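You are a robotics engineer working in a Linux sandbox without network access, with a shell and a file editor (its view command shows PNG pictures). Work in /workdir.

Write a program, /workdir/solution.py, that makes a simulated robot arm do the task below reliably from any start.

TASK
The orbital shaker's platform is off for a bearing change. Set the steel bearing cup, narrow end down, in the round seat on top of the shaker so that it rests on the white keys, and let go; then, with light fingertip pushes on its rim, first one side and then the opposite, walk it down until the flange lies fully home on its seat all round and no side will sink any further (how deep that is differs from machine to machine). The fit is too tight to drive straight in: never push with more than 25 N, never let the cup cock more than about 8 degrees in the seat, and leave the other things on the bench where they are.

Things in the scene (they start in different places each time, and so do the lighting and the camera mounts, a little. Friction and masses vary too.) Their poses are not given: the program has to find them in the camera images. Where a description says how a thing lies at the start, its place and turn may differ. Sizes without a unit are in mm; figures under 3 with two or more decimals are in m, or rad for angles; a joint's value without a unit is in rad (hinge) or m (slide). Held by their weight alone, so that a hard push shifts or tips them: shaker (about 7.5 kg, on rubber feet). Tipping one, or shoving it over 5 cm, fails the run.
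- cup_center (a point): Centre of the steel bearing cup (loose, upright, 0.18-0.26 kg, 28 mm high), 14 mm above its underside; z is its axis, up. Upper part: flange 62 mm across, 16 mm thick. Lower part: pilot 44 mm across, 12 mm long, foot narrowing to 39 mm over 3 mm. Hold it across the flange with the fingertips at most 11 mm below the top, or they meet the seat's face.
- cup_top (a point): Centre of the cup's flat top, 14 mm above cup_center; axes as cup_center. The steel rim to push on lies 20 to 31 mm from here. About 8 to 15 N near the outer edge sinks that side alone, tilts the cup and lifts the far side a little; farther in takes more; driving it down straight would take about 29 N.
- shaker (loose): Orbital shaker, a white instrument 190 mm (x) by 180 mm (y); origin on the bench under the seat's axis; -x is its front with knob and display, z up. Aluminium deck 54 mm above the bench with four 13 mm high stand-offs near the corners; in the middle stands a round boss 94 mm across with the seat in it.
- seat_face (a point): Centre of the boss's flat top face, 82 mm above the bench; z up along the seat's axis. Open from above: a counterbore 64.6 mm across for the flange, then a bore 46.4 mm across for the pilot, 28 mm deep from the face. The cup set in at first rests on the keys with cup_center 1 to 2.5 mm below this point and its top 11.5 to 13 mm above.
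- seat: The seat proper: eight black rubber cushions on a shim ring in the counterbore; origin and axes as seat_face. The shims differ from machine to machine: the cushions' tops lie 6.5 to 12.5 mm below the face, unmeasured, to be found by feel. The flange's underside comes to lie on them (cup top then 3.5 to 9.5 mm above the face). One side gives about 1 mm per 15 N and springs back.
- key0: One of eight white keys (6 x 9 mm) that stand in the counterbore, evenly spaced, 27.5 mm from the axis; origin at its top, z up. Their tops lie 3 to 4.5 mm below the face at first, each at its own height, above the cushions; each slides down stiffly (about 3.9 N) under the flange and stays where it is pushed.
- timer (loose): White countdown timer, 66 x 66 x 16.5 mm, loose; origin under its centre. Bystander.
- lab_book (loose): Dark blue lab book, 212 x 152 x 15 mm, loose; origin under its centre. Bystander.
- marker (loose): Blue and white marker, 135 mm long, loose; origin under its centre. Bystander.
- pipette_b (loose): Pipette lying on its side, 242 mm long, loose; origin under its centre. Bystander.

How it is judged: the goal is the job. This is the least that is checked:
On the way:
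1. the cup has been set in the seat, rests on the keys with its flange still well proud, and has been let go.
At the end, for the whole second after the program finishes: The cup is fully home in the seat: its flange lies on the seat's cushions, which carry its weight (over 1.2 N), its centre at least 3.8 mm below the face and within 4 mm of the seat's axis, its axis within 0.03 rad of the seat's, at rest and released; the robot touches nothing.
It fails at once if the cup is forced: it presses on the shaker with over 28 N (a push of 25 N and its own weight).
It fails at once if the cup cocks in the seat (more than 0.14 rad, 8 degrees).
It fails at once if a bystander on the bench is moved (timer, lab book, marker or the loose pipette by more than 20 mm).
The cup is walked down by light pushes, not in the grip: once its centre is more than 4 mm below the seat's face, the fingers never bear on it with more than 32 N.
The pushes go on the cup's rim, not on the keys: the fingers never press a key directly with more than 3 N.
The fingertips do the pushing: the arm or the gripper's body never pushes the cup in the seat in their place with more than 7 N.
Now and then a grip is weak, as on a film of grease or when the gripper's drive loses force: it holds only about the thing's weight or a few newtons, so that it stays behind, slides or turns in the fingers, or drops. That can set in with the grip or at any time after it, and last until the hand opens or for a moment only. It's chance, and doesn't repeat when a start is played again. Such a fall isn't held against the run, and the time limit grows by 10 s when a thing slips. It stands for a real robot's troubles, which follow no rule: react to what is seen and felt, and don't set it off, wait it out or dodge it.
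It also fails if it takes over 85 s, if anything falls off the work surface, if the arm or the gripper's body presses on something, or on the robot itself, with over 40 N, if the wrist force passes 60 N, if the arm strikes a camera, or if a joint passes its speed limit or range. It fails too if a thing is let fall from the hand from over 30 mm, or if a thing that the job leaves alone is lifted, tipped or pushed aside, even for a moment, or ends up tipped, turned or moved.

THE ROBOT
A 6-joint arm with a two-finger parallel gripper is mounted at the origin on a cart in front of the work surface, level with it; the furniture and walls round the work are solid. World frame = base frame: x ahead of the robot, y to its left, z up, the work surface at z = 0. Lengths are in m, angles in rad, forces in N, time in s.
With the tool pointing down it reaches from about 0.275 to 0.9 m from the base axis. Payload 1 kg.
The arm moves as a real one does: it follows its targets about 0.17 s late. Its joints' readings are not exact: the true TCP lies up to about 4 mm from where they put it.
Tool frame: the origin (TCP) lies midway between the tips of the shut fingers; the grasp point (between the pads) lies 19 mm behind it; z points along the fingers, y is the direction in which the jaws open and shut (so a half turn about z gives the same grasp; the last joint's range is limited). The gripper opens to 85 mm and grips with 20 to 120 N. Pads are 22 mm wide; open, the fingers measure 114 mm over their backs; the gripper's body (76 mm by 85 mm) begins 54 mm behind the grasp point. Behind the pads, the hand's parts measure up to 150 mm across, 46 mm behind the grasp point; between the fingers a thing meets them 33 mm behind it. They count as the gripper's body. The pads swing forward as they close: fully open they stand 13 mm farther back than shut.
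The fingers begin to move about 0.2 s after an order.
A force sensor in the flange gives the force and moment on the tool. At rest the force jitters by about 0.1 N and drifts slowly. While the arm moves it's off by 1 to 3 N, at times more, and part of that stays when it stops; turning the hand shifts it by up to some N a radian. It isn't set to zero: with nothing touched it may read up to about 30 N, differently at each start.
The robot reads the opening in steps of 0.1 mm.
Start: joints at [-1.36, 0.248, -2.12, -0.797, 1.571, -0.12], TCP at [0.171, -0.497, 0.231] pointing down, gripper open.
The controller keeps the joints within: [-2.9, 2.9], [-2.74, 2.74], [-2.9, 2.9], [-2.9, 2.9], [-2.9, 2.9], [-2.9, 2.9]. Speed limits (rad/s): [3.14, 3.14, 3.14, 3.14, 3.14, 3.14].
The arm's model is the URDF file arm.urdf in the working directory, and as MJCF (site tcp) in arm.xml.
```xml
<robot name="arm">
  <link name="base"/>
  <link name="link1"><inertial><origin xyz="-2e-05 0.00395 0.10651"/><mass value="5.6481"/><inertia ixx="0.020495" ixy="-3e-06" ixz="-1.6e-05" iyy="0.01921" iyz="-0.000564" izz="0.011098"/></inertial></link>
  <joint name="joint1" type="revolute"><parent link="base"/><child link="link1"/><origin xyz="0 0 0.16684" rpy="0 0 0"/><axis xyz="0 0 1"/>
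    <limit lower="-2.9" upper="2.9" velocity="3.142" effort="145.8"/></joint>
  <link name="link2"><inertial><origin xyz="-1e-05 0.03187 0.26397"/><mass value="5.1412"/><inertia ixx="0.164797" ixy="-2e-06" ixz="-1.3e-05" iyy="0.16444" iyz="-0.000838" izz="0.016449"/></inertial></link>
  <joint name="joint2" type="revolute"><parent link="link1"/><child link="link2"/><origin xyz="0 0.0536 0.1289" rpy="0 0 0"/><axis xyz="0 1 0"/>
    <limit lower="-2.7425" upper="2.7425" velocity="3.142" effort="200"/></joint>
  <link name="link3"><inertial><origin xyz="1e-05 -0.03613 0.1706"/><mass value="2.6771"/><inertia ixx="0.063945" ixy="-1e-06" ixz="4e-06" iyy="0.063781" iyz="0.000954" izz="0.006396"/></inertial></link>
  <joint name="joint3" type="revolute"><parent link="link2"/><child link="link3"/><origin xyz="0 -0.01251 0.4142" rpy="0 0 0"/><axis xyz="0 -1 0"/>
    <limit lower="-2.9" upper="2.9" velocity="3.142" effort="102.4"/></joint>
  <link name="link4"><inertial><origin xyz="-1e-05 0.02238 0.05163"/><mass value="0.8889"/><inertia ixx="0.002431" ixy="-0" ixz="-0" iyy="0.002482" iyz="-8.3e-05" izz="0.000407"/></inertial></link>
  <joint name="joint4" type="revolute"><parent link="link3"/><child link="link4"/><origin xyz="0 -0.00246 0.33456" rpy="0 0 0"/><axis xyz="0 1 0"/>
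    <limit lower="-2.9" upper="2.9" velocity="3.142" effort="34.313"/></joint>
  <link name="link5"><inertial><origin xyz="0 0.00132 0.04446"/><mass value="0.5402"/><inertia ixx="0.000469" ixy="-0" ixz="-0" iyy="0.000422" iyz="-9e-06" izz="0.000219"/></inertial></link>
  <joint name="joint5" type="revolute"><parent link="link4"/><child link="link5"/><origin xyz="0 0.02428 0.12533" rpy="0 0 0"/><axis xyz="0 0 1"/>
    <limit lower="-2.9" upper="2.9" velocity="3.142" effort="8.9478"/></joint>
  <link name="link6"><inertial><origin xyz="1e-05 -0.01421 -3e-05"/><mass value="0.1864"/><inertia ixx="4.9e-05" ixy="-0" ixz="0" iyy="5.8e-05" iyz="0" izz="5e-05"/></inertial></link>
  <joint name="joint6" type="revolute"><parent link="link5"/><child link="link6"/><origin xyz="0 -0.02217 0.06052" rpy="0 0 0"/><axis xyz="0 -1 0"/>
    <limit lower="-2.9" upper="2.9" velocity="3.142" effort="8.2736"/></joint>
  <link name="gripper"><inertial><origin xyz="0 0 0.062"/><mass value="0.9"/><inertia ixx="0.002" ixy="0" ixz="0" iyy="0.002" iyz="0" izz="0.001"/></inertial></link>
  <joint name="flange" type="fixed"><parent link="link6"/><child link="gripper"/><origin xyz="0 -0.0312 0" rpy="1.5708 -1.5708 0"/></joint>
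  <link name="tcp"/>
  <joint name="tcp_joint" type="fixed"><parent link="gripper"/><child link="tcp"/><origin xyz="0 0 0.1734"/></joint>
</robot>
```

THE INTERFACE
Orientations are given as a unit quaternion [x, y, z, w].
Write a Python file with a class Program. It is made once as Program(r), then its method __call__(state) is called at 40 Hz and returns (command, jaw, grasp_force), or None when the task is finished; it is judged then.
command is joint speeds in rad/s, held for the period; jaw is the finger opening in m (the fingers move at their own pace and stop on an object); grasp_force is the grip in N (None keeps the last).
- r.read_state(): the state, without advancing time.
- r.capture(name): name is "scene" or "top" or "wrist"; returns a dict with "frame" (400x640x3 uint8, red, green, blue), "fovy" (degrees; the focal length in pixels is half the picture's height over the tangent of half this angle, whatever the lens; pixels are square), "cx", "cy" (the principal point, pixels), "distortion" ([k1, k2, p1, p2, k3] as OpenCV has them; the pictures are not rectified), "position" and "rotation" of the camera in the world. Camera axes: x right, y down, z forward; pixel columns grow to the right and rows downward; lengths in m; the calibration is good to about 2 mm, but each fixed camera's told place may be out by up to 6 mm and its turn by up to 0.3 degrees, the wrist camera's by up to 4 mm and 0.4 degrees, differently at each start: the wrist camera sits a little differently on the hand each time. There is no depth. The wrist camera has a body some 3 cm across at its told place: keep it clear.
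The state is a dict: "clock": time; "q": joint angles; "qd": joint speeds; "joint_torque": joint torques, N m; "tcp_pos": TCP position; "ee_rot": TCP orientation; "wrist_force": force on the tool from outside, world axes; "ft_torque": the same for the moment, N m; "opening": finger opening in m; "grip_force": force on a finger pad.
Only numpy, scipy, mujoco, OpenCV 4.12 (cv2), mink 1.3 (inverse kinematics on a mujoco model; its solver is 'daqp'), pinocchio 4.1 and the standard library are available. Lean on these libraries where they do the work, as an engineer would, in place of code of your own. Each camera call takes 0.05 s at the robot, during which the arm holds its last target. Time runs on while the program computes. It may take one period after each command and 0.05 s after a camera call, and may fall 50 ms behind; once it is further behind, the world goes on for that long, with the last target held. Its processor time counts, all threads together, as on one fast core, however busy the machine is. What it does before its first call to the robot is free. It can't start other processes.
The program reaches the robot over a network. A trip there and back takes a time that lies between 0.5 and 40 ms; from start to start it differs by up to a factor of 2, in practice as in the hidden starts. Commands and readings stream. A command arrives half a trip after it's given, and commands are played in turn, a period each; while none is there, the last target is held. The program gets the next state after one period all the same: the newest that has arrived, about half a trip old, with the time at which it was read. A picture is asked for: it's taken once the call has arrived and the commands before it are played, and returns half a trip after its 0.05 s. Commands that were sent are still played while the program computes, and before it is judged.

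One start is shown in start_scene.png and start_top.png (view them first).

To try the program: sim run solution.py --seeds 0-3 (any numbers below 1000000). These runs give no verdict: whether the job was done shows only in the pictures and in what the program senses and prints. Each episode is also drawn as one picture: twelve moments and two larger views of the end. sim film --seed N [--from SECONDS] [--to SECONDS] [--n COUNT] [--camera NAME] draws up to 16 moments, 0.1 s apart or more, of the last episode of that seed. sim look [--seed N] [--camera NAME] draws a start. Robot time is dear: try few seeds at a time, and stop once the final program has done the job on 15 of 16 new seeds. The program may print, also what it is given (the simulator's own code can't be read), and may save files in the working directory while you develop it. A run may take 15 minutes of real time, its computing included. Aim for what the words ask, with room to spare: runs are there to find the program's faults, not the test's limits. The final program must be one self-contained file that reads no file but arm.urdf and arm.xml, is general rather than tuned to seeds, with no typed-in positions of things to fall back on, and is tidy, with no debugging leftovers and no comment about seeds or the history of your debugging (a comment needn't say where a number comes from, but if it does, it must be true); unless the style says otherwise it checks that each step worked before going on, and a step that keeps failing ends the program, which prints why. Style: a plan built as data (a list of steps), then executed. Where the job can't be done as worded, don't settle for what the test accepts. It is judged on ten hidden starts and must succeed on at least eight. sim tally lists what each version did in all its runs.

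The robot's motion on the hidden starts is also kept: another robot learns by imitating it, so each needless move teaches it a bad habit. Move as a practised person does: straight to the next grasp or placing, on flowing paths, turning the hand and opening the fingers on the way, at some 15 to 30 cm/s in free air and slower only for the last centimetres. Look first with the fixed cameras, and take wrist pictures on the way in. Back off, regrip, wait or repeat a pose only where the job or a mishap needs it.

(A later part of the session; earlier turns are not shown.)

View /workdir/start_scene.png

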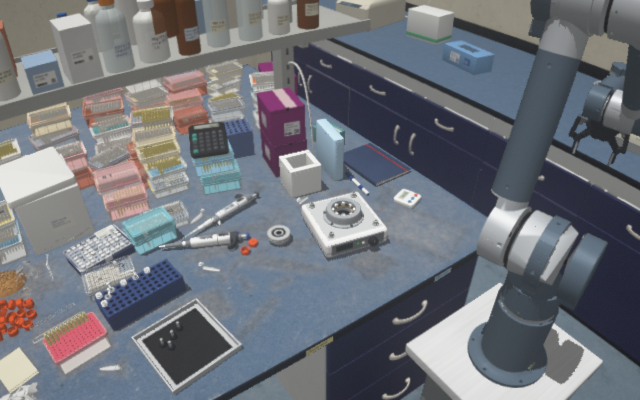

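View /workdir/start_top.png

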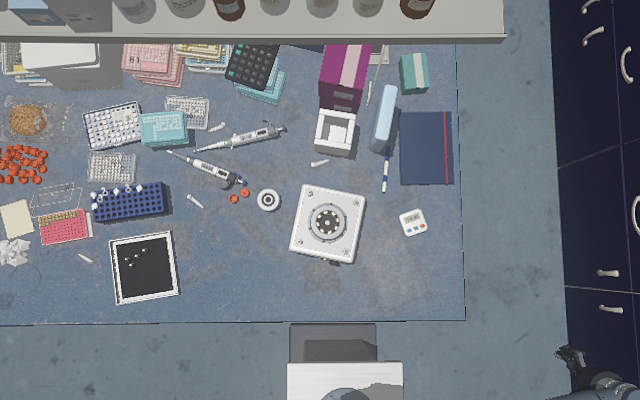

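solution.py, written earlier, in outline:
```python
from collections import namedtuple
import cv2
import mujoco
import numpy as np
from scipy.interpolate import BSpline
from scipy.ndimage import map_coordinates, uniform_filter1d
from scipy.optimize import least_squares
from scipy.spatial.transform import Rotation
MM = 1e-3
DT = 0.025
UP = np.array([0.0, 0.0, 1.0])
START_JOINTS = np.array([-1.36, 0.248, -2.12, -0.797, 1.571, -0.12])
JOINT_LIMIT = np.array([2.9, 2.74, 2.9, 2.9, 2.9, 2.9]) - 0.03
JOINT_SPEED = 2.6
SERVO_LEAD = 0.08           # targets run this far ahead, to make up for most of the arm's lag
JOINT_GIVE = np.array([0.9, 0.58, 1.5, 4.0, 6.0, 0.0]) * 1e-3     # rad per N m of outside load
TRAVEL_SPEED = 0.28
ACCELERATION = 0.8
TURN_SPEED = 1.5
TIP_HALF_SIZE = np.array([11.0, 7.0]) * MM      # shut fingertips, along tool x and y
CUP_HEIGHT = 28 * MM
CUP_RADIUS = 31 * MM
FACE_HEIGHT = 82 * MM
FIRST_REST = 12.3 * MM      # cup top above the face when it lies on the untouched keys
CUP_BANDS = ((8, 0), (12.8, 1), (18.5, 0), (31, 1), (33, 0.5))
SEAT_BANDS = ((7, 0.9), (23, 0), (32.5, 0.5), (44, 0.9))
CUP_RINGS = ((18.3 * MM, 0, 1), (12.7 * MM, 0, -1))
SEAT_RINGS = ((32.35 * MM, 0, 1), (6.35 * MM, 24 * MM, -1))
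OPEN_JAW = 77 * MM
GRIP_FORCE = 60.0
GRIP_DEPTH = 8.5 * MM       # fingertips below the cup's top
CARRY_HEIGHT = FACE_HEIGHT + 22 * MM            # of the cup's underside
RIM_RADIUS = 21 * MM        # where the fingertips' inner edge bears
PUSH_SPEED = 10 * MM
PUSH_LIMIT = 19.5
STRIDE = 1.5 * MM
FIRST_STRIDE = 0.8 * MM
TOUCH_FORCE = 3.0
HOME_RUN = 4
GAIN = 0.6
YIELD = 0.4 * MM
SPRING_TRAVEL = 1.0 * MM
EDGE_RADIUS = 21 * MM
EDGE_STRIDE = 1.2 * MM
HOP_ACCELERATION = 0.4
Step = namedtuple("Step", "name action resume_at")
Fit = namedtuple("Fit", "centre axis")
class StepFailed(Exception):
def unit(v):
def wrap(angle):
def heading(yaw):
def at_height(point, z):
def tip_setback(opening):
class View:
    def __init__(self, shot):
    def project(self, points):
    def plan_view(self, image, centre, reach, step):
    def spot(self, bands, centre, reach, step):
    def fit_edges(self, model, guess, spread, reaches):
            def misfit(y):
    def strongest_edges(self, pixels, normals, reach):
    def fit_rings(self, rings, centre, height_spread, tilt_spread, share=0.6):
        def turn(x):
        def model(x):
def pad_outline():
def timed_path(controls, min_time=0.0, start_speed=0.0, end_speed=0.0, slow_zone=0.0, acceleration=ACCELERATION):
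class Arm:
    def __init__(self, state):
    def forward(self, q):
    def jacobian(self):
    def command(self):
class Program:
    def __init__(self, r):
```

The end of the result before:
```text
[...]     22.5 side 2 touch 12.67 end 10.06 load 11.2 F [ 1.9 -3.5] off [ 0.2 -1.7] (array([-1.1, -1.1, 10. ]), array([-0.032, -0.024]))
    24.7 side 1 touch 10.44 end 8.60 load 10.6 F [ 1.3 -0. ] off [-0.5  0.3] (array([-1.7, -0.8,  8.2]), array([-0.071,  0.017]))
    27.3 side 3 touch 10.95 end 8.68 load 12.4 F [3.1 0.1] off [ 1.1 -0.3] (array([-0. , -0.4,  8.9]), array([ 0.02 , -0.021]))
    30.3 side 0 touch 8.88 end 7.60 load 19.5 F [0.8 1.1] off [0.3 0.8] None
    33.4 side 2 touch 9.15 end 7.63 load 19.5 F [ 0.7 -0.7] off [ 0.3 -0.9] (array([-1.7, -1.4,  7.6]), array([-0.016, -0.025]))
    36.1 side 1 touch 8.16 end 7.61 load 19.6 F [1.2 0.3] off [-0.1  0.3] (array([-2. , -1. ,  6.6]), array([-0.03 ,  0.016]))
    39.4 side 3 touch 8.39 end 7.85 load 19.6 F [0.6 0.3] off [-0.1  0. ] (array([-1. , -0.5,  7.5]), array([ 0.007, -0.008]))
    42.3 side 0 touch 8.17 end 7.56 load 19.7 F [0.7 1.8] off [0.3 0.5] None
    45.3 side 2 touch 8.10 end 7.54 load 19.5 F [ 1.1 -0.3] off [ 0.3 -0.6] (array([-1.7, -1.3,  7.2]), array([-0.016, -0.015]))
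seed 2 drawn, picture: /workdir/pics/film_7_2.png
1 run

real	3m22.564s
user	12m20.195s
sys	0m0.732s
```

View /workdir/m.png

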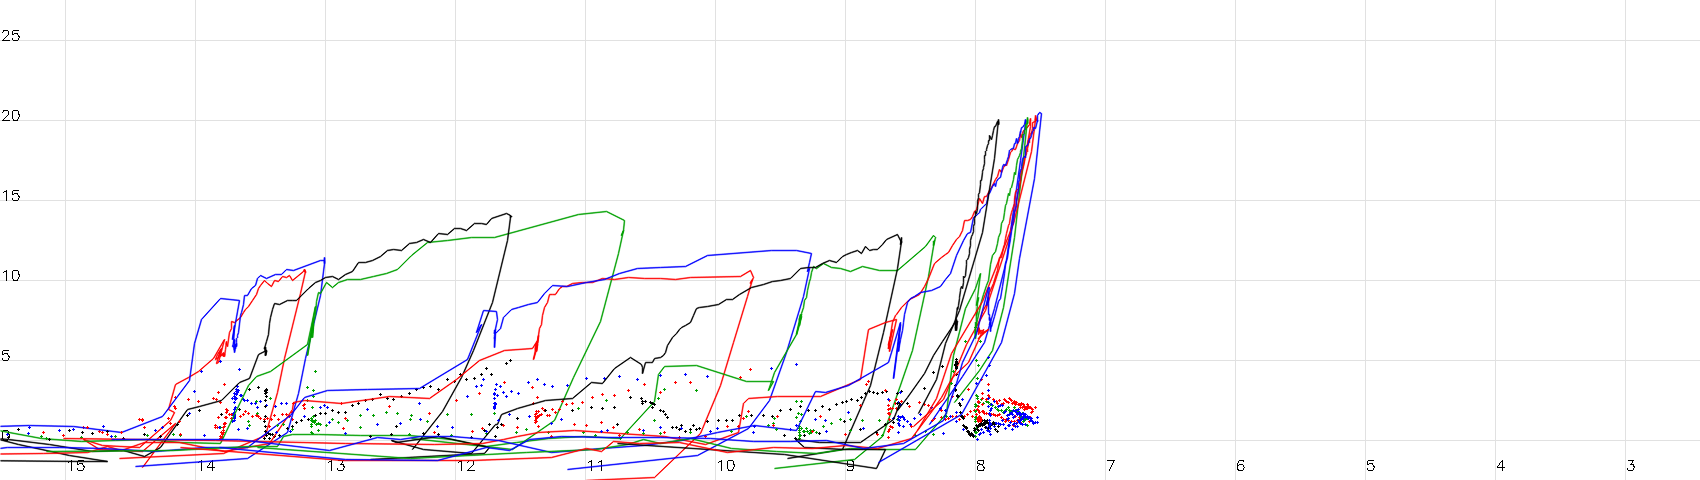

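```bash
cd /workdir; cat > tr.py <<'E'
import pickle,glob,sys
from solution import *
np.set_printoptions(precision=1,suppress=True,linewidth=190,floatmode='fixed',sign=' ')
log,pics,notes,ce,tc=pickle.load(open(sorted(glob.glob('d/run*'))[int(sys.argv[1])],'rb'));A=Arm(None)
for k in map(int,sys.argv[2:]):
    side,t0,t1,spot,zero,seat=notes[k];print('push',k,'side',side,'yaw',log[t0][4])
    o=at_height(spot,seat[2])
    for i in range(t0-4,t1+10,2):
        st,p,q,tg,yaw=log[i];T=A.forward(tg)[0];A.forward(st['q']);mujoco.mj_forward(A.model,A.data)
        print(i-t0,f"{st['clock']:.2f}",(T-o)/MM,(st['tcp_pos']-o)/MM,st['wrist_force']-zero,st['qd'][:5]*1e3,(st['joint_torque']-A.data.qfrc_bias)[:5])
E
python tr.py -1 2 5 12
```

```text
push 2 side 1 yaw 1.3667783472023478
-4 13.86 [-0.0  0.0 14.8] [-0.1 -0.9 21.8] [-0.4 -0.6 -0.6] [  68.2   28.9  -16.0 -145.4    4.2] [ 2.2 12.0 -2.7 -2.0  0.3]
-2 13.91 [-0.0 -0.0 14.9] [  0.6   0.5  21.4] [ 0.2  0.6  0.9] [  12.0   99.2    2.2 -144.4   -7.0] [ 2.5 10.8 -4.0 -1.2  0.3]
0 13.96 [-0.0 -0.0 14.9] [  0.4   0.2  19.3] [ 0.1  0.6  0.2] [ -9.1 103.1 -22.3 -68.5  -7.5] [ 3.7  6.5 -3.7 -1.4  0.3]
2 14.01 [-0.0 -0.0 14.4] [-0.3 -0.0 17.2] [-0.9 -0.8 -0.8] [  7.4  65.3 -14.3 -43.4   7.5] [ 2.9  4.5 -2.8 -1.8  0.3]
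4 14.06 [-0.0 -0.0 13.9] [-0.5  0.1 16.3] [-0.3 -0.1 -0.3] [ -2.5  34.7   2.7 -53.6  -2.7] [ 2.4  6.0 -2.9 -1.7  0.3]
6 14.11 [-0.0 -0.0 13.4] [  0.1   0.1  16.0] [ 0.7 -0.1  0.2] [ -2.3  31.0   4.0 -50.6  -2.3] [ 2.1  7.3 -3.3 -1.5  0.3]
8 14.16 [-0.0 -0.0 12.9] [  0.1   0.2  15.5] [ 0.7  0.0  0.6] [  4.5  31.4  -4.3 -28.4   3.9] [ 1.9  7.7 -3.5 -1.5  0.3]
10 14.21 [-0.0 -0.0 12.4] [  0.1   0.2  14.9] [-0.1  0.1 -0.1] [ -4.1  32.4   1.4 -32.7  -4.3] [ 1.7  7.4 -3.7 -1.6  0.3]
12 14.26 [-0.0 -0.0 11.9] [  0.2   0.2  14.4] [ 0.3  0.0  0.0] [  1.6  30.3   0.3 -36.0   1.5] [ 1.5  7.4 -3.7 -1.6  0.3]
14 14.31 [-0.0 -0.0 11.4] [  0.1   0.2  13.8] [ 0.5  0.6 -0.2] [  1.1  30.3  -7.3 -30.1   0.4] [ 1.3  7.6 -3.5 -1.6  0.3]
16 14.36 [-2.8 -0.8 11.0] [  0.2   0.3  13.5] [-2.3 -0.5  4.0] [  2.2  10.7  -9.0 -36.7  -5.5] [ 1.1  8.5 -3.4 -1.4  0.3]
18 14.41 [-1.0 -0.3 10.5] [  0.2   0.3  13.1] [-3.1 -1.1  6.0] [ -1.1  27.0  -7.0 -23.2 -10.8] [ 0.8  8.3 -3.4 -1.1  0.3]
20 14.46 [-3.7 -1.1 10.1] [  0.1   0.3  13.1] [-2.5 -0.1  5.3] [  2.1  -0.5  -5.2 -12.0  -6.2] [ 0.7 10.9 -3.6 -0.7  0.3]
22 14.51 [-3.6 -1.0  9.7] [  0.1   0.3  13.1] [-2.6 -0.5  7.5] [-2.9 -4.7 -2.8  3.3  6.6] [ 0.8  9.6 -4.2 -0.2  0.3]
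24 14.56 [-3.9 -1.1  9.2] [  0.1   0.3  13.1] [-1.5 -0.2  7.2] [ 1.4  0.6 -2.7 -4.1 -3.0] [ 0.8  9.5 -4.5  0.5  0.3]
26 14.61 [-4.6 -1.3  8.7] [  0.0   0.2  13.1] [-0.3  0.4  6.8] [-1.2  0.8 -4.1 -7.6  2.1] [ 0.8  9.8 -5.0  1.0  0.3]
28 14.66 [-5.0 -1.4  8.3] [  0.0   0.2  13.1] [ 0.4  0.9  6.8] [ 0.1 -1.7 -4.5 -4.4 -0.2] [ 0.9 10.6 -5.3  1.5  0.3]
30 14.71 [-5.4 -1.5  7.8] [-0.0  0.2 13.1] [ 1.0  0.9  6.5] [-1.3  0.3 -2.8 -2.9  1.4] [ 0.9 11.7 -5.6  1.9  0.3]
32 14.76 [-5.8 -1.6  7.3] [-0.0  0.2 13.1] [ 0.9  0.7  7.1] [ 0.5  2.7 -1.3 -9.7 -1.8] [ 0.9 11.3 -5.9  2.3  0.3]
34 14.81 [-6.3 -1.7  6.9] [-0.0  0.2 13.1] [ 0.9  0.8  7.8] [-0.1  2.2 -2.3 -5.8  0.4] [ 1.0 11.8 -6.2  2.7  0.3]
36 14.86 [-6.6 -1.8  6.6] [-0.0  0.2 13.1] [ 0.5  0.9  9.2] [ 0.7  1.5 -1.6 -3.9 -0.9] [ 1.0 12.2 -6.4  3.0  0.3]
38 14.91 [-6.7 -1.8  6.2] [-0.1  0.2 13.0] [ 0.6  0.7  9.8] [-0.4  3.4 -3.2 -5.5 -1.1] [ 1.1 12.6 -6.6  3.4  0.3]
40 14.96 [-7.0 -1.9  5.8] [-0.1  0.2 12.9] [ 0.8  0.8  9.9] [ 1.0  4.3 -1.7 -0.9  0.9] [ 1.1 12.9 -6.8  3.7  0.3]
42 15.01 [-6.8 -1.8  5.5] [-0.2  0.2 12.7] [  1.2   1.0  10.0] [-0.9  8.8 -1.0 -1.8  3.0] [ 1.2 13.0 -7.0  3.8  0.3]
44 15.06 [-7.0 -1.9  5.1] [-0.2  0.2 12.5] [  1.1   1.2  10.4] [ 1.5  8.4  0.7 -5.8  1.7] [ 1.2 13.2 -7.2  3.8  0.3]
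46 15.11 [-7.1 -1.9  4.9] [-0.3  0.3 12.3] [  0.3   1.5  11.6] [ 0.6  8.8 -0.7 -3.5  3.9] [ 1.2 13.5 -7.3  3.6  0.3]
48 15.16 [-6.7 -1.7  4.8] [-0.4  0.3 12.1] [-0.3  1.5 12.5] [ 2.4 10.5 -1.6  1.8  5.6] [ 1.3 13.9 -7.3  3.5  0.3]
50 15.21 [-3.8 -0.9  8.0] [-0.6  0.4 11.7] [-0.3  1.6 12.7] [ 0.8 12.0 -3.0 -0.5  8.1] [ 1.4 14.2 -7.1  3.2  0.3]
52 15.32 [-2.4 -0.5 10.2] [-1.2  0.5 10.8] [-1.9  1.5 14.3] [ 1.3 10.0 -3.6  3.0 10.0] [ 1.6 13.0 -6.3  2.0  0.2]
54 15.37 [-0.6 -0.2 13.8] [-1.3  0.5 10.7] [-1.3  1.7 13.1] [ 0.5 -4.7  1.5 10.3  1.3] [ 1.5  7.1 -4.3  1.4  0.2]
56 15.42 [ 2.8 -0.3 18.2] [-1.3  0.5 10.7] [-1.2  1.5 13.1] [-0.7 -0.3  1.6  2.2  0.5] [ 1.2 -3.0 -1.7  1.5  0.2]
58 15.47 [ 8.3 -0.8 22.0] [-1.5  0.5 10.9] [ 0.9  2.3  7.4] [ -0.4 -31.3  -2.9  45.6   1.1] [-0.4 -6.1  1.5  2.9  0.2]
60 15.52 [12.1 -2.4 21.8] [-1.8 -0.0 11.2] [-0.2  0.8  1.2] [ -7.7 -64.8  29.5 191.3 -42.4] [-4.8 -8.5  4.3  2.3  0.2]
push 5 side 2 yaw 1.3667783472023478
-4 21.14 [-0.0 -0.0 13.3] [  0.4   0.1  19.9] [-0.4 -0.9 -0.7] [ -44.1   19.9  -55.5 -139.3   -2.2] [-2.4 11.0 -2.1 -1.8 -0.2]
-2 21.19 [-0.0 -0.0 14.6] [ 1.2 -0.2 19.5] [-0.2 -0.2  0.4] [  -0.7   84.4    1.4 -122.6    8.8] [-3.6 10.1 -3.3 -1.2 -0.1]
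0 21.24 [-0.0 -0.0 13.4] [ 1.0 -0.2 17.7] [-0.3  0.9 -0.6] [  1.2  79.8 -18.1 -42.6   0.9] [-3.5  5.5 -3.6 -1.3 -0.1]
2 21.29 [-0.0 -0.0 12.9] [ 0.3 -0.4 16.0] [ 0.3  0.3 -0.9] [ -2.1  43.8  -9.6 -25.0  -3.7] [-2.9  5.5 -2.9 -1.8 -0.1]
4 21.34 [-0.0 -0.0 12.4] [ 0.4 -0.3 15.4] [ 0.3 -0.0 -0.5] [  2.3  31.6   8.1 -46.3   3.0] [-2.5  7.0 -3.1 -1.7 -0.1]
6 21.39 [-0.0 -0.0 11.9] [ 0.7 -0.3 15.0] [ 0.6 -0.1 -0.4] [ -2.8  32.4  -2.0 -33.8  -2.6] [-2.3  7.7 -3.3 -1.5 -0.0]
8 21.44 [-0.0 -0.0 11.4] [ 0.5 -0.3 14.3] [ 0.4 -0.4 -0.7] [  1.3  37.5  -2.1 -24.3   1.9] [-2.1  7.6 -3.5 -1.6 -0.0]
10 21.49 [-0.0 -0.0 10.9] [ 0.5 -0.3 13.6] [ 0.6 -0.4 -0.4] [ -0.2  33.2   1.0 -30.9  -0.7] [-1.9  7.2 -3.8 -1.6  0.0]
12 21.54 [-0.0 -0.0 10.4] [ 0.7 -0.4 13.3] [-0.1 -0.5  1.5] [ -3.2  21.3  -1.4 -45.5 -13.2] [-1.8  8.0 -3.6 -1.4  0.1]
14 21.59 [-0.0 -0.0  9.9] [ 0.9 -0.6 13.0] [-1.1 -1.7  3.1] [  0.1  25.8  -3.6 -28.7  -8.9] [-1.5  9.2 -3.7 -1.3  0.1]
16 21.64 [-0.9 -0.3  9.4] [ 0.7 -0.7 12.3] [-1.4 -1.8  3.2] [ -1.1  32.2  -8.2 -22.5  -4.5] [-1.3  9.1 -3.5 -1.4  0.3]
18 21.69 [-2.7 -0.7  9.0] [ 0.7 -0.8 11.8] [-2.6 -2.2  7.2] [-2.2  0.0 -1.4 -1.0  3.7] [-1.1  8.6 -3.6 -1.0  0.4]
20 21.74 [-3.1 -0.8  8.6] [ 0.7 -0.8 11.8] [-3.0 -2.3  8.1] [  2.6  12.4  -3.4 -21.5 -13.0] [-1.3 10.3 -3.9 -0.8  0.4]
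22 21.79 [-3.7 -1.0  8.2] [ 0.6 -0.9 11.7] [-1.7 -2.2  7.5] [-4.8 -4.4 -6.6 -3.0 13.0] [-1.4  8.5 -4.4  0.2  0.4]
24 21.84 [-4.0 -1.1  7.7] [ 0.6 -0.9 11.7] [-0.1 -2.3  6.9] [ 3.9  1.2 -2.2 -4.5 -6.7] [-1.6  9.3 -4.8  0.6  0.4]
26 21.89 [-4.5 -1.2  7.2] [ 0.6 -0.9 11.7] [ 0.8 -1.9  6.8] [-4.0  0.1 -4.0 -6.5  7.1] [-1.7  9.3 -5.2  1.3  0.4]
28 21.94 [-5.0 -1.4  6.8] [ 0.5 -0.9 11.7] [ 1.2 -2.0  6.5] [ 2.4 -2.1 -3.0 -5.4 -5.5] [-1.9 10.1 -5.5  1.8  0.4]
30 21.99 [-5.3 -1.5  6.3] [ 0.5 -0.9 11.7] [ 1.9 -1.8  6.4] [-3.1 -0.2 -3.2 -6.2  5.2] [-2.1 11.2 -5.8  2.2  0.4]
32 22.04 [-5.9 -1.6  5.8] [ 0.5 -0.9 11.7] [ 2.4 -1.6  5.8] [ 1.7  0.1 -1.9 -5.5 -5.9] [-2.2 11.6 -6.1  2.6  0.4]
34 22.09 [-5.9 -1.7  5.4] [ 0.5 -0.9 11.7] [ 2.6 -2.0  7.0] [-2.7  3.9 -1.3 -6.4  0.2] [-2.4 11.5 -6.4  3.0  0.4]
36 22.14 [-6.4 -1.8  5.0] [ 0.5 -1.0 11.6] [ 2.2 -1.6  7.9] [ 1.9  3.0 -1.6 -3.0 -5.3] [-2.6 12.1 -6.6  3.4  0.4]
38 22.19 [-6.5 -1.9  4.7] [ 0.5 -1.0 11.5] [ 2.4 -1.6  8.3] [-2.6  7.0  1.1 -3.8 -3.8] [-2.8 12.3 -6.8  3.6  0.4]
40 22.24 [-6.6 -2.0  4.3] [ 0.5 -1.2 11.4] [ 3.2 -1.9  8.6] [-1.0  6.2  0.7 -4.4 -6.4] [-2.9 12.5 -7.1  3.8  0.4]
42 22.29 [-6.8 -2.1  3.9] [ 0.5 -1.2 11.3] [ 2.8 -1.8  9.6] [-0.4  7.6  0.6 -0.6 -3.1] [-3.1 13.0 -7.2  3.8  0.4]
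44 22.34 [-6.3 -2.0  3.6] [ 0.4 -1.3 11.0] [ 3.1 -2.3  9.9] [-0.8 10.7 -0.5  0.2 -3.2] [-3.3 13.0 -7.3  4.0  0.4]
46 22.39 [-6.5 -2.2  3.4] [ 0.4 -1.4 10.7] [ 3.0 -2.6 10.4] [ 0.3  9.6 -0.3 -0.1 -5.4] [-3.5 13.5 -7.3  3.8  0.4]
48 22.44 [-5.9 -2.1  3.4] [ 0.3 -1.5 10.4] [ 1.9 -3.6 10.8] [ -3.3  15.6   1.5  -3.7 -11.0] [-3.7 13.6 -7.2  3.4  0.4]
50 22.49 [-3.2 -1.5  6.5] [ 0.2 -1.7 10.1] [ 1.9 -3.5 11.5] [-4.0 11.6  0.9 -1.0 -3.7] [-3.1 13.8 -7.1  3.1  0.4]
52 22.59 [-1.8 -1.1  8.8] [ 0.1 -2.1  9.4] [ 1.9 -4.3 11.9] [-6.1 12.0  0.6  0.6 -4.5] [-2.8 12.7 -6.1  1.9  0.4]
54 22.64 [-0.6 -0.4 12.4] [ 0.1 -2.2  9.3] [ 2.2 -3.9 11.1] [-0.0 -4.7 -0.6  4.0  1.7] [-2.6  7.1 -4.1  1.3  0.4]
56 22.69 [-0.3  1.7 16.7] [ 0.1 -2.2  9.3] [ 2.3 -4.1 10.7] [-0.9 -0.3  1.3  3.3  1.8] [-2.2 -3.3 -2.0  1.3  0.4]
58 22.74 [-1.0  5.9 20.4] [-0.1 -2.1  9.5] [ 4.2 -3.5  5.5] [ -0.0 -36.0 -13.7  51.1  45.1] [ 1.1 -7.1 -0.3  2.2  0.4]
60 22.79 [-6.0 10.4 19.7] [-1.8 -1.3  9.7] [ 0.1 -1.1  0.7] [ 29.0 -85.4 -43.9 134.4  36.6] [  7.6 -10.4   1.1   2.3   0.4]
push 12 side 0 yaw 1.3667783472023478
-4 40.17 [-0.0  0.0  9.3] [ 0.3 -0.7 16.5] [-0.2 -0.4 -0.6] [  59.2   22.0   -5.3 -136.5    2.4] [ 2.1 11.5 -2.9 -1.8 -0.2]
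-2 40.23 [-0.0 -0.0  9.8] [  1.0   0.6  16.3] [ 0.6 -0.0  1.0] [   8.1   84.4    3.5 -120.0   -6.6] [ 2.6 10.9 -4.2 -1.1 -0.2]
0 40.27 [-0.0 -0.0  9.5] [  0.8   0.2  14.1] [-0.0  0.4 -0.4] [ -9.8  91.1 -24.1 -45.4  -8.4] [ 3.6  6.6 -3.8 -1.4 -0.2]
2 40.33 [-0.0 -0.0  9.0] [-0.1 -0.1 11.9] [ 0.3  0.5 -1.3] [  7.6  55.4 -16.9 -32.1   7.1] [ 3.0  4.8 -2.7 -1.8 -0.2]
4 40.38 [-0.0 -0.0  8.5] [-0.3  0.1 11.0] [ 0.3  0.8 -0.5] [  0.1  29.9   3.5 -46.3  -0.2] [ 2.7  6.2 -2.8 -1.8 -0.2]
6 40.42 [-0.0 -0.0  8.0] [  0.2   0.0  10.8] [ 0.7  0.2 -0.1] [ -6.5  25.5   3.4 -42.9  -4.2] [ 2.4  7.6 -3.1 -1.5 -0.1]
8 40.48 [-0.0 -0.0  7.5] [  0.2   0.1  10.3] [ 0.0  0.1 -0.2] [  6.5  29.6  -4.7 -22.4   5.1] [ 2.3  7.9 -3.3 -1.5 -0.1]
10 40.52 [-0.0 -0.0  7.0] [ 0.1  0.2  9.6] [-0.8  0.5 -0.5] [ -2.8  31.3   0.6 -24.8  -3.5] [ 2.2  7.4 -3.5 -1.6 -0.1]
12 40.58 [-0.0 -0.0  6.5] [ 0.2  0.0  9.0] [-0.2  0.3 -0.4] [ -2.6  28.5   2.1 -31.4  -0.8] [ 2.0  7.4 -3.7 -1.6 -0.1]
14 40.62 [-0.0 -0.0  6.0] [ 0.3  0.1  8.5] [-0.3  0.8  0.1] [  4.8  27.4  -0.7 -32.1  -5.0] [ 1.9  7.5 -3.9 -1.6 -0.1]
16 40.67 [-0.0 -0.0  5.5] [ 0.4  0.2  8.3] [-1.9  0.2  2.6] [ -2.1  11.4  -8.6 -39.6   7.0] [ 1.7  8.5 -3.6 -1.4 -0.1]
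18 40.73 [-2.6 -0.8  5.1] [ 0.5  0.3  8.1] [-3.1 -0.1  4.9] [  4.3  19.6  -1.4 -35.8   0.7] [ 1.6 10.0 -3.5 -1.3 -0.1]
20 40.77 [-3.0 -0.9  4.7] [ 0.6  0.5  7.9] [-3.5 -0.0  6.9] [-1.1 -0.1 -1.7 -2.5  0.5] [ 1.5  9.1 -4.1 -0.5 -0.1]
22 40.83 [-3.9 -1.2  4.2] [ 0.5  0.4  8.0] [-2.4  0.3  6.3] [-0.4 -0.7 -6.3 -7.4  1.3] [ 1.6  8.8 -4.3  0.2 -0.1]
24 40.88 [-4.0 -1.2  3.7] [ 0.5  0.4  7.9] [-1.7  0.6  6.9] [ 0.1 -3.3 -6.4 -6.3 -3.1] [ 1.7  7.4 -4.9  1.2 -0.1]
26 40.92 [-4.6 -1.3  3.3] [ 0.4  0.4  8.0] [-0.9  1.0  6.8] [-0.6  0.7 -5.1 -6.7  1.7] [ 1.8  8.4 -5.2  1.7 -0.1]
28 40.98 [-5.0 -1.4  2.8] [ 0.4  0.4  8.0] [-0.6  1.0  6.8] [ 0.4 -2.7 -5.2 -2.8 -1.2] [ 1.9  9.0 -5.6  2.2 -0.1]
30 41.02 [-5.4 -1.5  2.4] [ 0.3  0.3  8.0] [ 0.2  1.4  6.6] [-1.6 -0.3 -1.9 -4.8  1.9] [ 2.0 10.2 -5.9  2.6 -0.1]
32 41.08 [-5.9 -1.7  1.9] [ 0.3  0.3  8.0] [ 0.5  1.2  7.0] [ 0.2 -2.0 -3.8 -1.3 -0.7] [ 2.1 11.0 -6.2  3.0 -0.1]
34 41.12 [-6.3 -1.8  1.4] [ 0.3  0.3  8.0] [ 1.1  1.6  7.0] [-0.2 -0.0 -3.0 -5.2 -0.2] [ 2.1 12.1 -6.4  3.3 -0.1]
36 41.17 [-6.7 -1.9  1.0] [ 0.2  0.3  8.0] [ 1.3  1.6  7.1] [ 0.6 -2.2  1.3 10.0 -0.1] [ 2.2 13.0 -6.7  3.3 -0.1]
38 41.23 [-6.8 -1.9  0.6] [ 0.2  0.3  7.9] [ 1.8  1.8  8.0] [ 0.2  4.5  2.5  1.3  2.1] [ 2.3 12.6 -7.1  3.5 -0.1]
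40 41.27 [-7.3 -2.0  0.3] [ 0.2  0.3  7.9] [ 2.1  1.9  8.9] [-0.3 -0.0  0.6  0.7 -0.4] [ 2.4 13.0 -7.4  3.7 -0.1]
42 41.33 [-7.4 -2.0 -0.1] [ 0.2  0.4  7.9] [ 1.7  1.9  9.8] [ 0.3  3.6  1.4 -0.9  1.8] [ 2.5 13.5 -7.7  3.8 -0.1]
44 41.38 [-7.8 -2.1 -0.4] [ 0.2  0.4  7.8] [  1.3   1.8  10.6] [ 0.6  1.0  1.2  3.2  1.1] [ 2.5 14.0 -7.9  4.0 -0.1]
46 41.42 [-8.0 -2.2 -0.7] [ 0.3  0.4  7.8] [  1.5   1.6  11.4] [-0.3  1.5  1.5  1.0 -0.8] [ 2.6 14.5 -8.1  4.1 -0.1]
48 41.48 [-8.3 -2.2 -0.9] [ 0.3  0.4  7.8] [  1.4   2.1  12.2] [-0.1  0.8  0.9  2.3  0.1] [ 2.7 14.9 -8.3  4.2 -0.1]
50 41.52 [-8.5 -2.3 -1.2] [ 0.3  0.4  7.8] [  1.7   1.7  12.9] [ 0.8  0.7  1.7  5.1  0.4] [ 2.8 15.3 -8.6  4.4 -0.1]
52 41.58 [-8.7 -2.3 -1.4] [ 0.3  0.4  7.7] [  1.8   1.8  13.5] [-0.1  0.7  2.2  2.9  0.9] [ 2.9 15.6 -8.7  4.5 -0.1]
54 41.62 [-8.9 -2.4 -1.6] [ 0.3  0.4  7.7] [  1.6   1.8  14.2] [ 0.1  1.0  2.1  3.8  0.7] [ 3.0 16.0 -8.9  4.6 -0.1]
56 41.67 [-9.1 -2.4 -1.8] [ 0.3  0.4  7.7] [  1.4   1.9  14.8] [ 0.4  1.2  1.7  4.3  0.9] [ 3.1 16.3 -9.1  4.7 -0.1]
58 41.73 [-9.2 -2.4 -2.0] [ 0.3  0.4  7.7] [  1.4   1.8  15.5] [ 0.5  0.8  2.2  3.9 -0.7] [ 3.2 16.6 -9.2  4.7 -0.1]
60 41.77 [-9.4 -2.4 -2.2] [ 0.3  0.4  7.7] [  1.1   1.9  15.7] [ 0.2  1.0  1.4  3.5 -0.2] [ 3.3 16.8 -9.3  4.8 -0.1]
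62 41.83 [-9.5 -2.4 -2.4] [ 0.3  0.4  7.7] [  1.0   1.9  16.2] [-0.2  0.5  1.9  2.6  0.7] [ 3.4 17.1 -9.4  4.9 -0.1]
64 41.88 [-9.6 -2.5 -2.5] [ 0.3  0.5  7.6] [  1.3   1.8  16.9] [-0.6  0.2  1.2  0.8  1.4] [ 3.5 17.3 -9.6  5.0 -0.1]
66 41.92 [-9.8 -2.5 -2.7] [ 0.3  0.5  7.6] [  0.9   2.0  17.2] [ 1.5  0.6  0.3  1.6 -0.4] [ 3.6 17.6 -9.6  5.0 -0.1]
68 41.98 [-9.9 -2.5 -2.8] [ 0.3  0.5  7.6] [  0.8   1.7  17.6] [-0.0  0.9  0.9  3.0  2.3] [ 3.7 17.8 -9.7  5.1 -0.1]
70 42.02 [-10.0  -2.5  -2.9] [ 0.3  0.5  7.6] [  0.7   1.8  18.0] [ 0.3  0.6 -0.0  2.7  0.8] [ 3.8 18.0 -9.8  5.2 -0.1]
72 42.08 [-10.1  -2.5  -3.0] [ 0.3  0.5  7.6] [  0.7   2.1  18.2] [-0.3 -0.5  0.8  1.2  1.3] [ 3.9 18.2 -9.8  5.2 -0.1]
74 42.12 [-10.2  -2.5  -3.1] [ 0.3  0.5  7.6] [  0.8   1.8  18.7] [-0.4  0.4  1.4  0.9 -0.0] [ 4.0 18.3 -9.9  5.3 -0.1]
76 42.17 [-10.2  -2.4  -3.2] [ 0.3  0.5  7.6] [  0.8   1.9  18.9] [ 0.1  0.2  1.7  1.7  0.2] [ 4.2 18.5 -9.9  5.3 -0.1]
78 42.23 [-10.3  -2.4  -3.3] [ 0.3  0.5  7.6] [  0.6   1.6  19.2] [-0.3 -0.4  0.6  0.7 -1.3] [  4.3  18.7 -10.0   5.4  -0.1]
80 42.27 [-10.4  -2.4  -3.4] [ 0.3  0.5  7.6] [  0.5   1.7  19.5] [ 0.9  0.1  1.0  0.8  1.7] [  4.4  18.8 -10.0   5.4  -0.1]
82 42.38 [-6.5 -1.2  1.0] [ 0.3  0.5  7.5] [  0.7   1.9  19.9] [ 0.3  0.4  0.5  0.5 -1.0] [  4.5  19.0 -10.0   5.5  -0.1]
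84 42.42 [-5.1 -1.0  4.0] [ 0.3  0.5  7.5] [  0.7   2.0  20.0] [ 0.3 -1.0 -0.9  0.1  0.3] [ 4.5 15.1 -8.3  5.0 -0.1]
86 42.48 [-4.0 -2.1  8.0] [ 0.3  0.5  7.5] [  0.6   1.8  20.0] [ 0.1 -0.2 -0.3 -0.3 -0.8] [ 4.2  7.0 -6.1  4.4 -0.1]
88 42.52 [-3.4 -5.4 11.7] [ 0.3  0.5  7.6] [  1.8   2.2  18.1] [ -2.1 -13.4  -3.6  20.2   0.1] [ 2.3  0.5 -4.8  4.5 -0.1]
90 42.58 [-3.0 -9.9 14.5] [-0.0  0.3  7.9] [ 6.0  3.3  8.7] [ -5.0 -45.1 -20.6  38.1  -3.7] [-4.0 -3.8 -6.2  4.7 -0.1]
```

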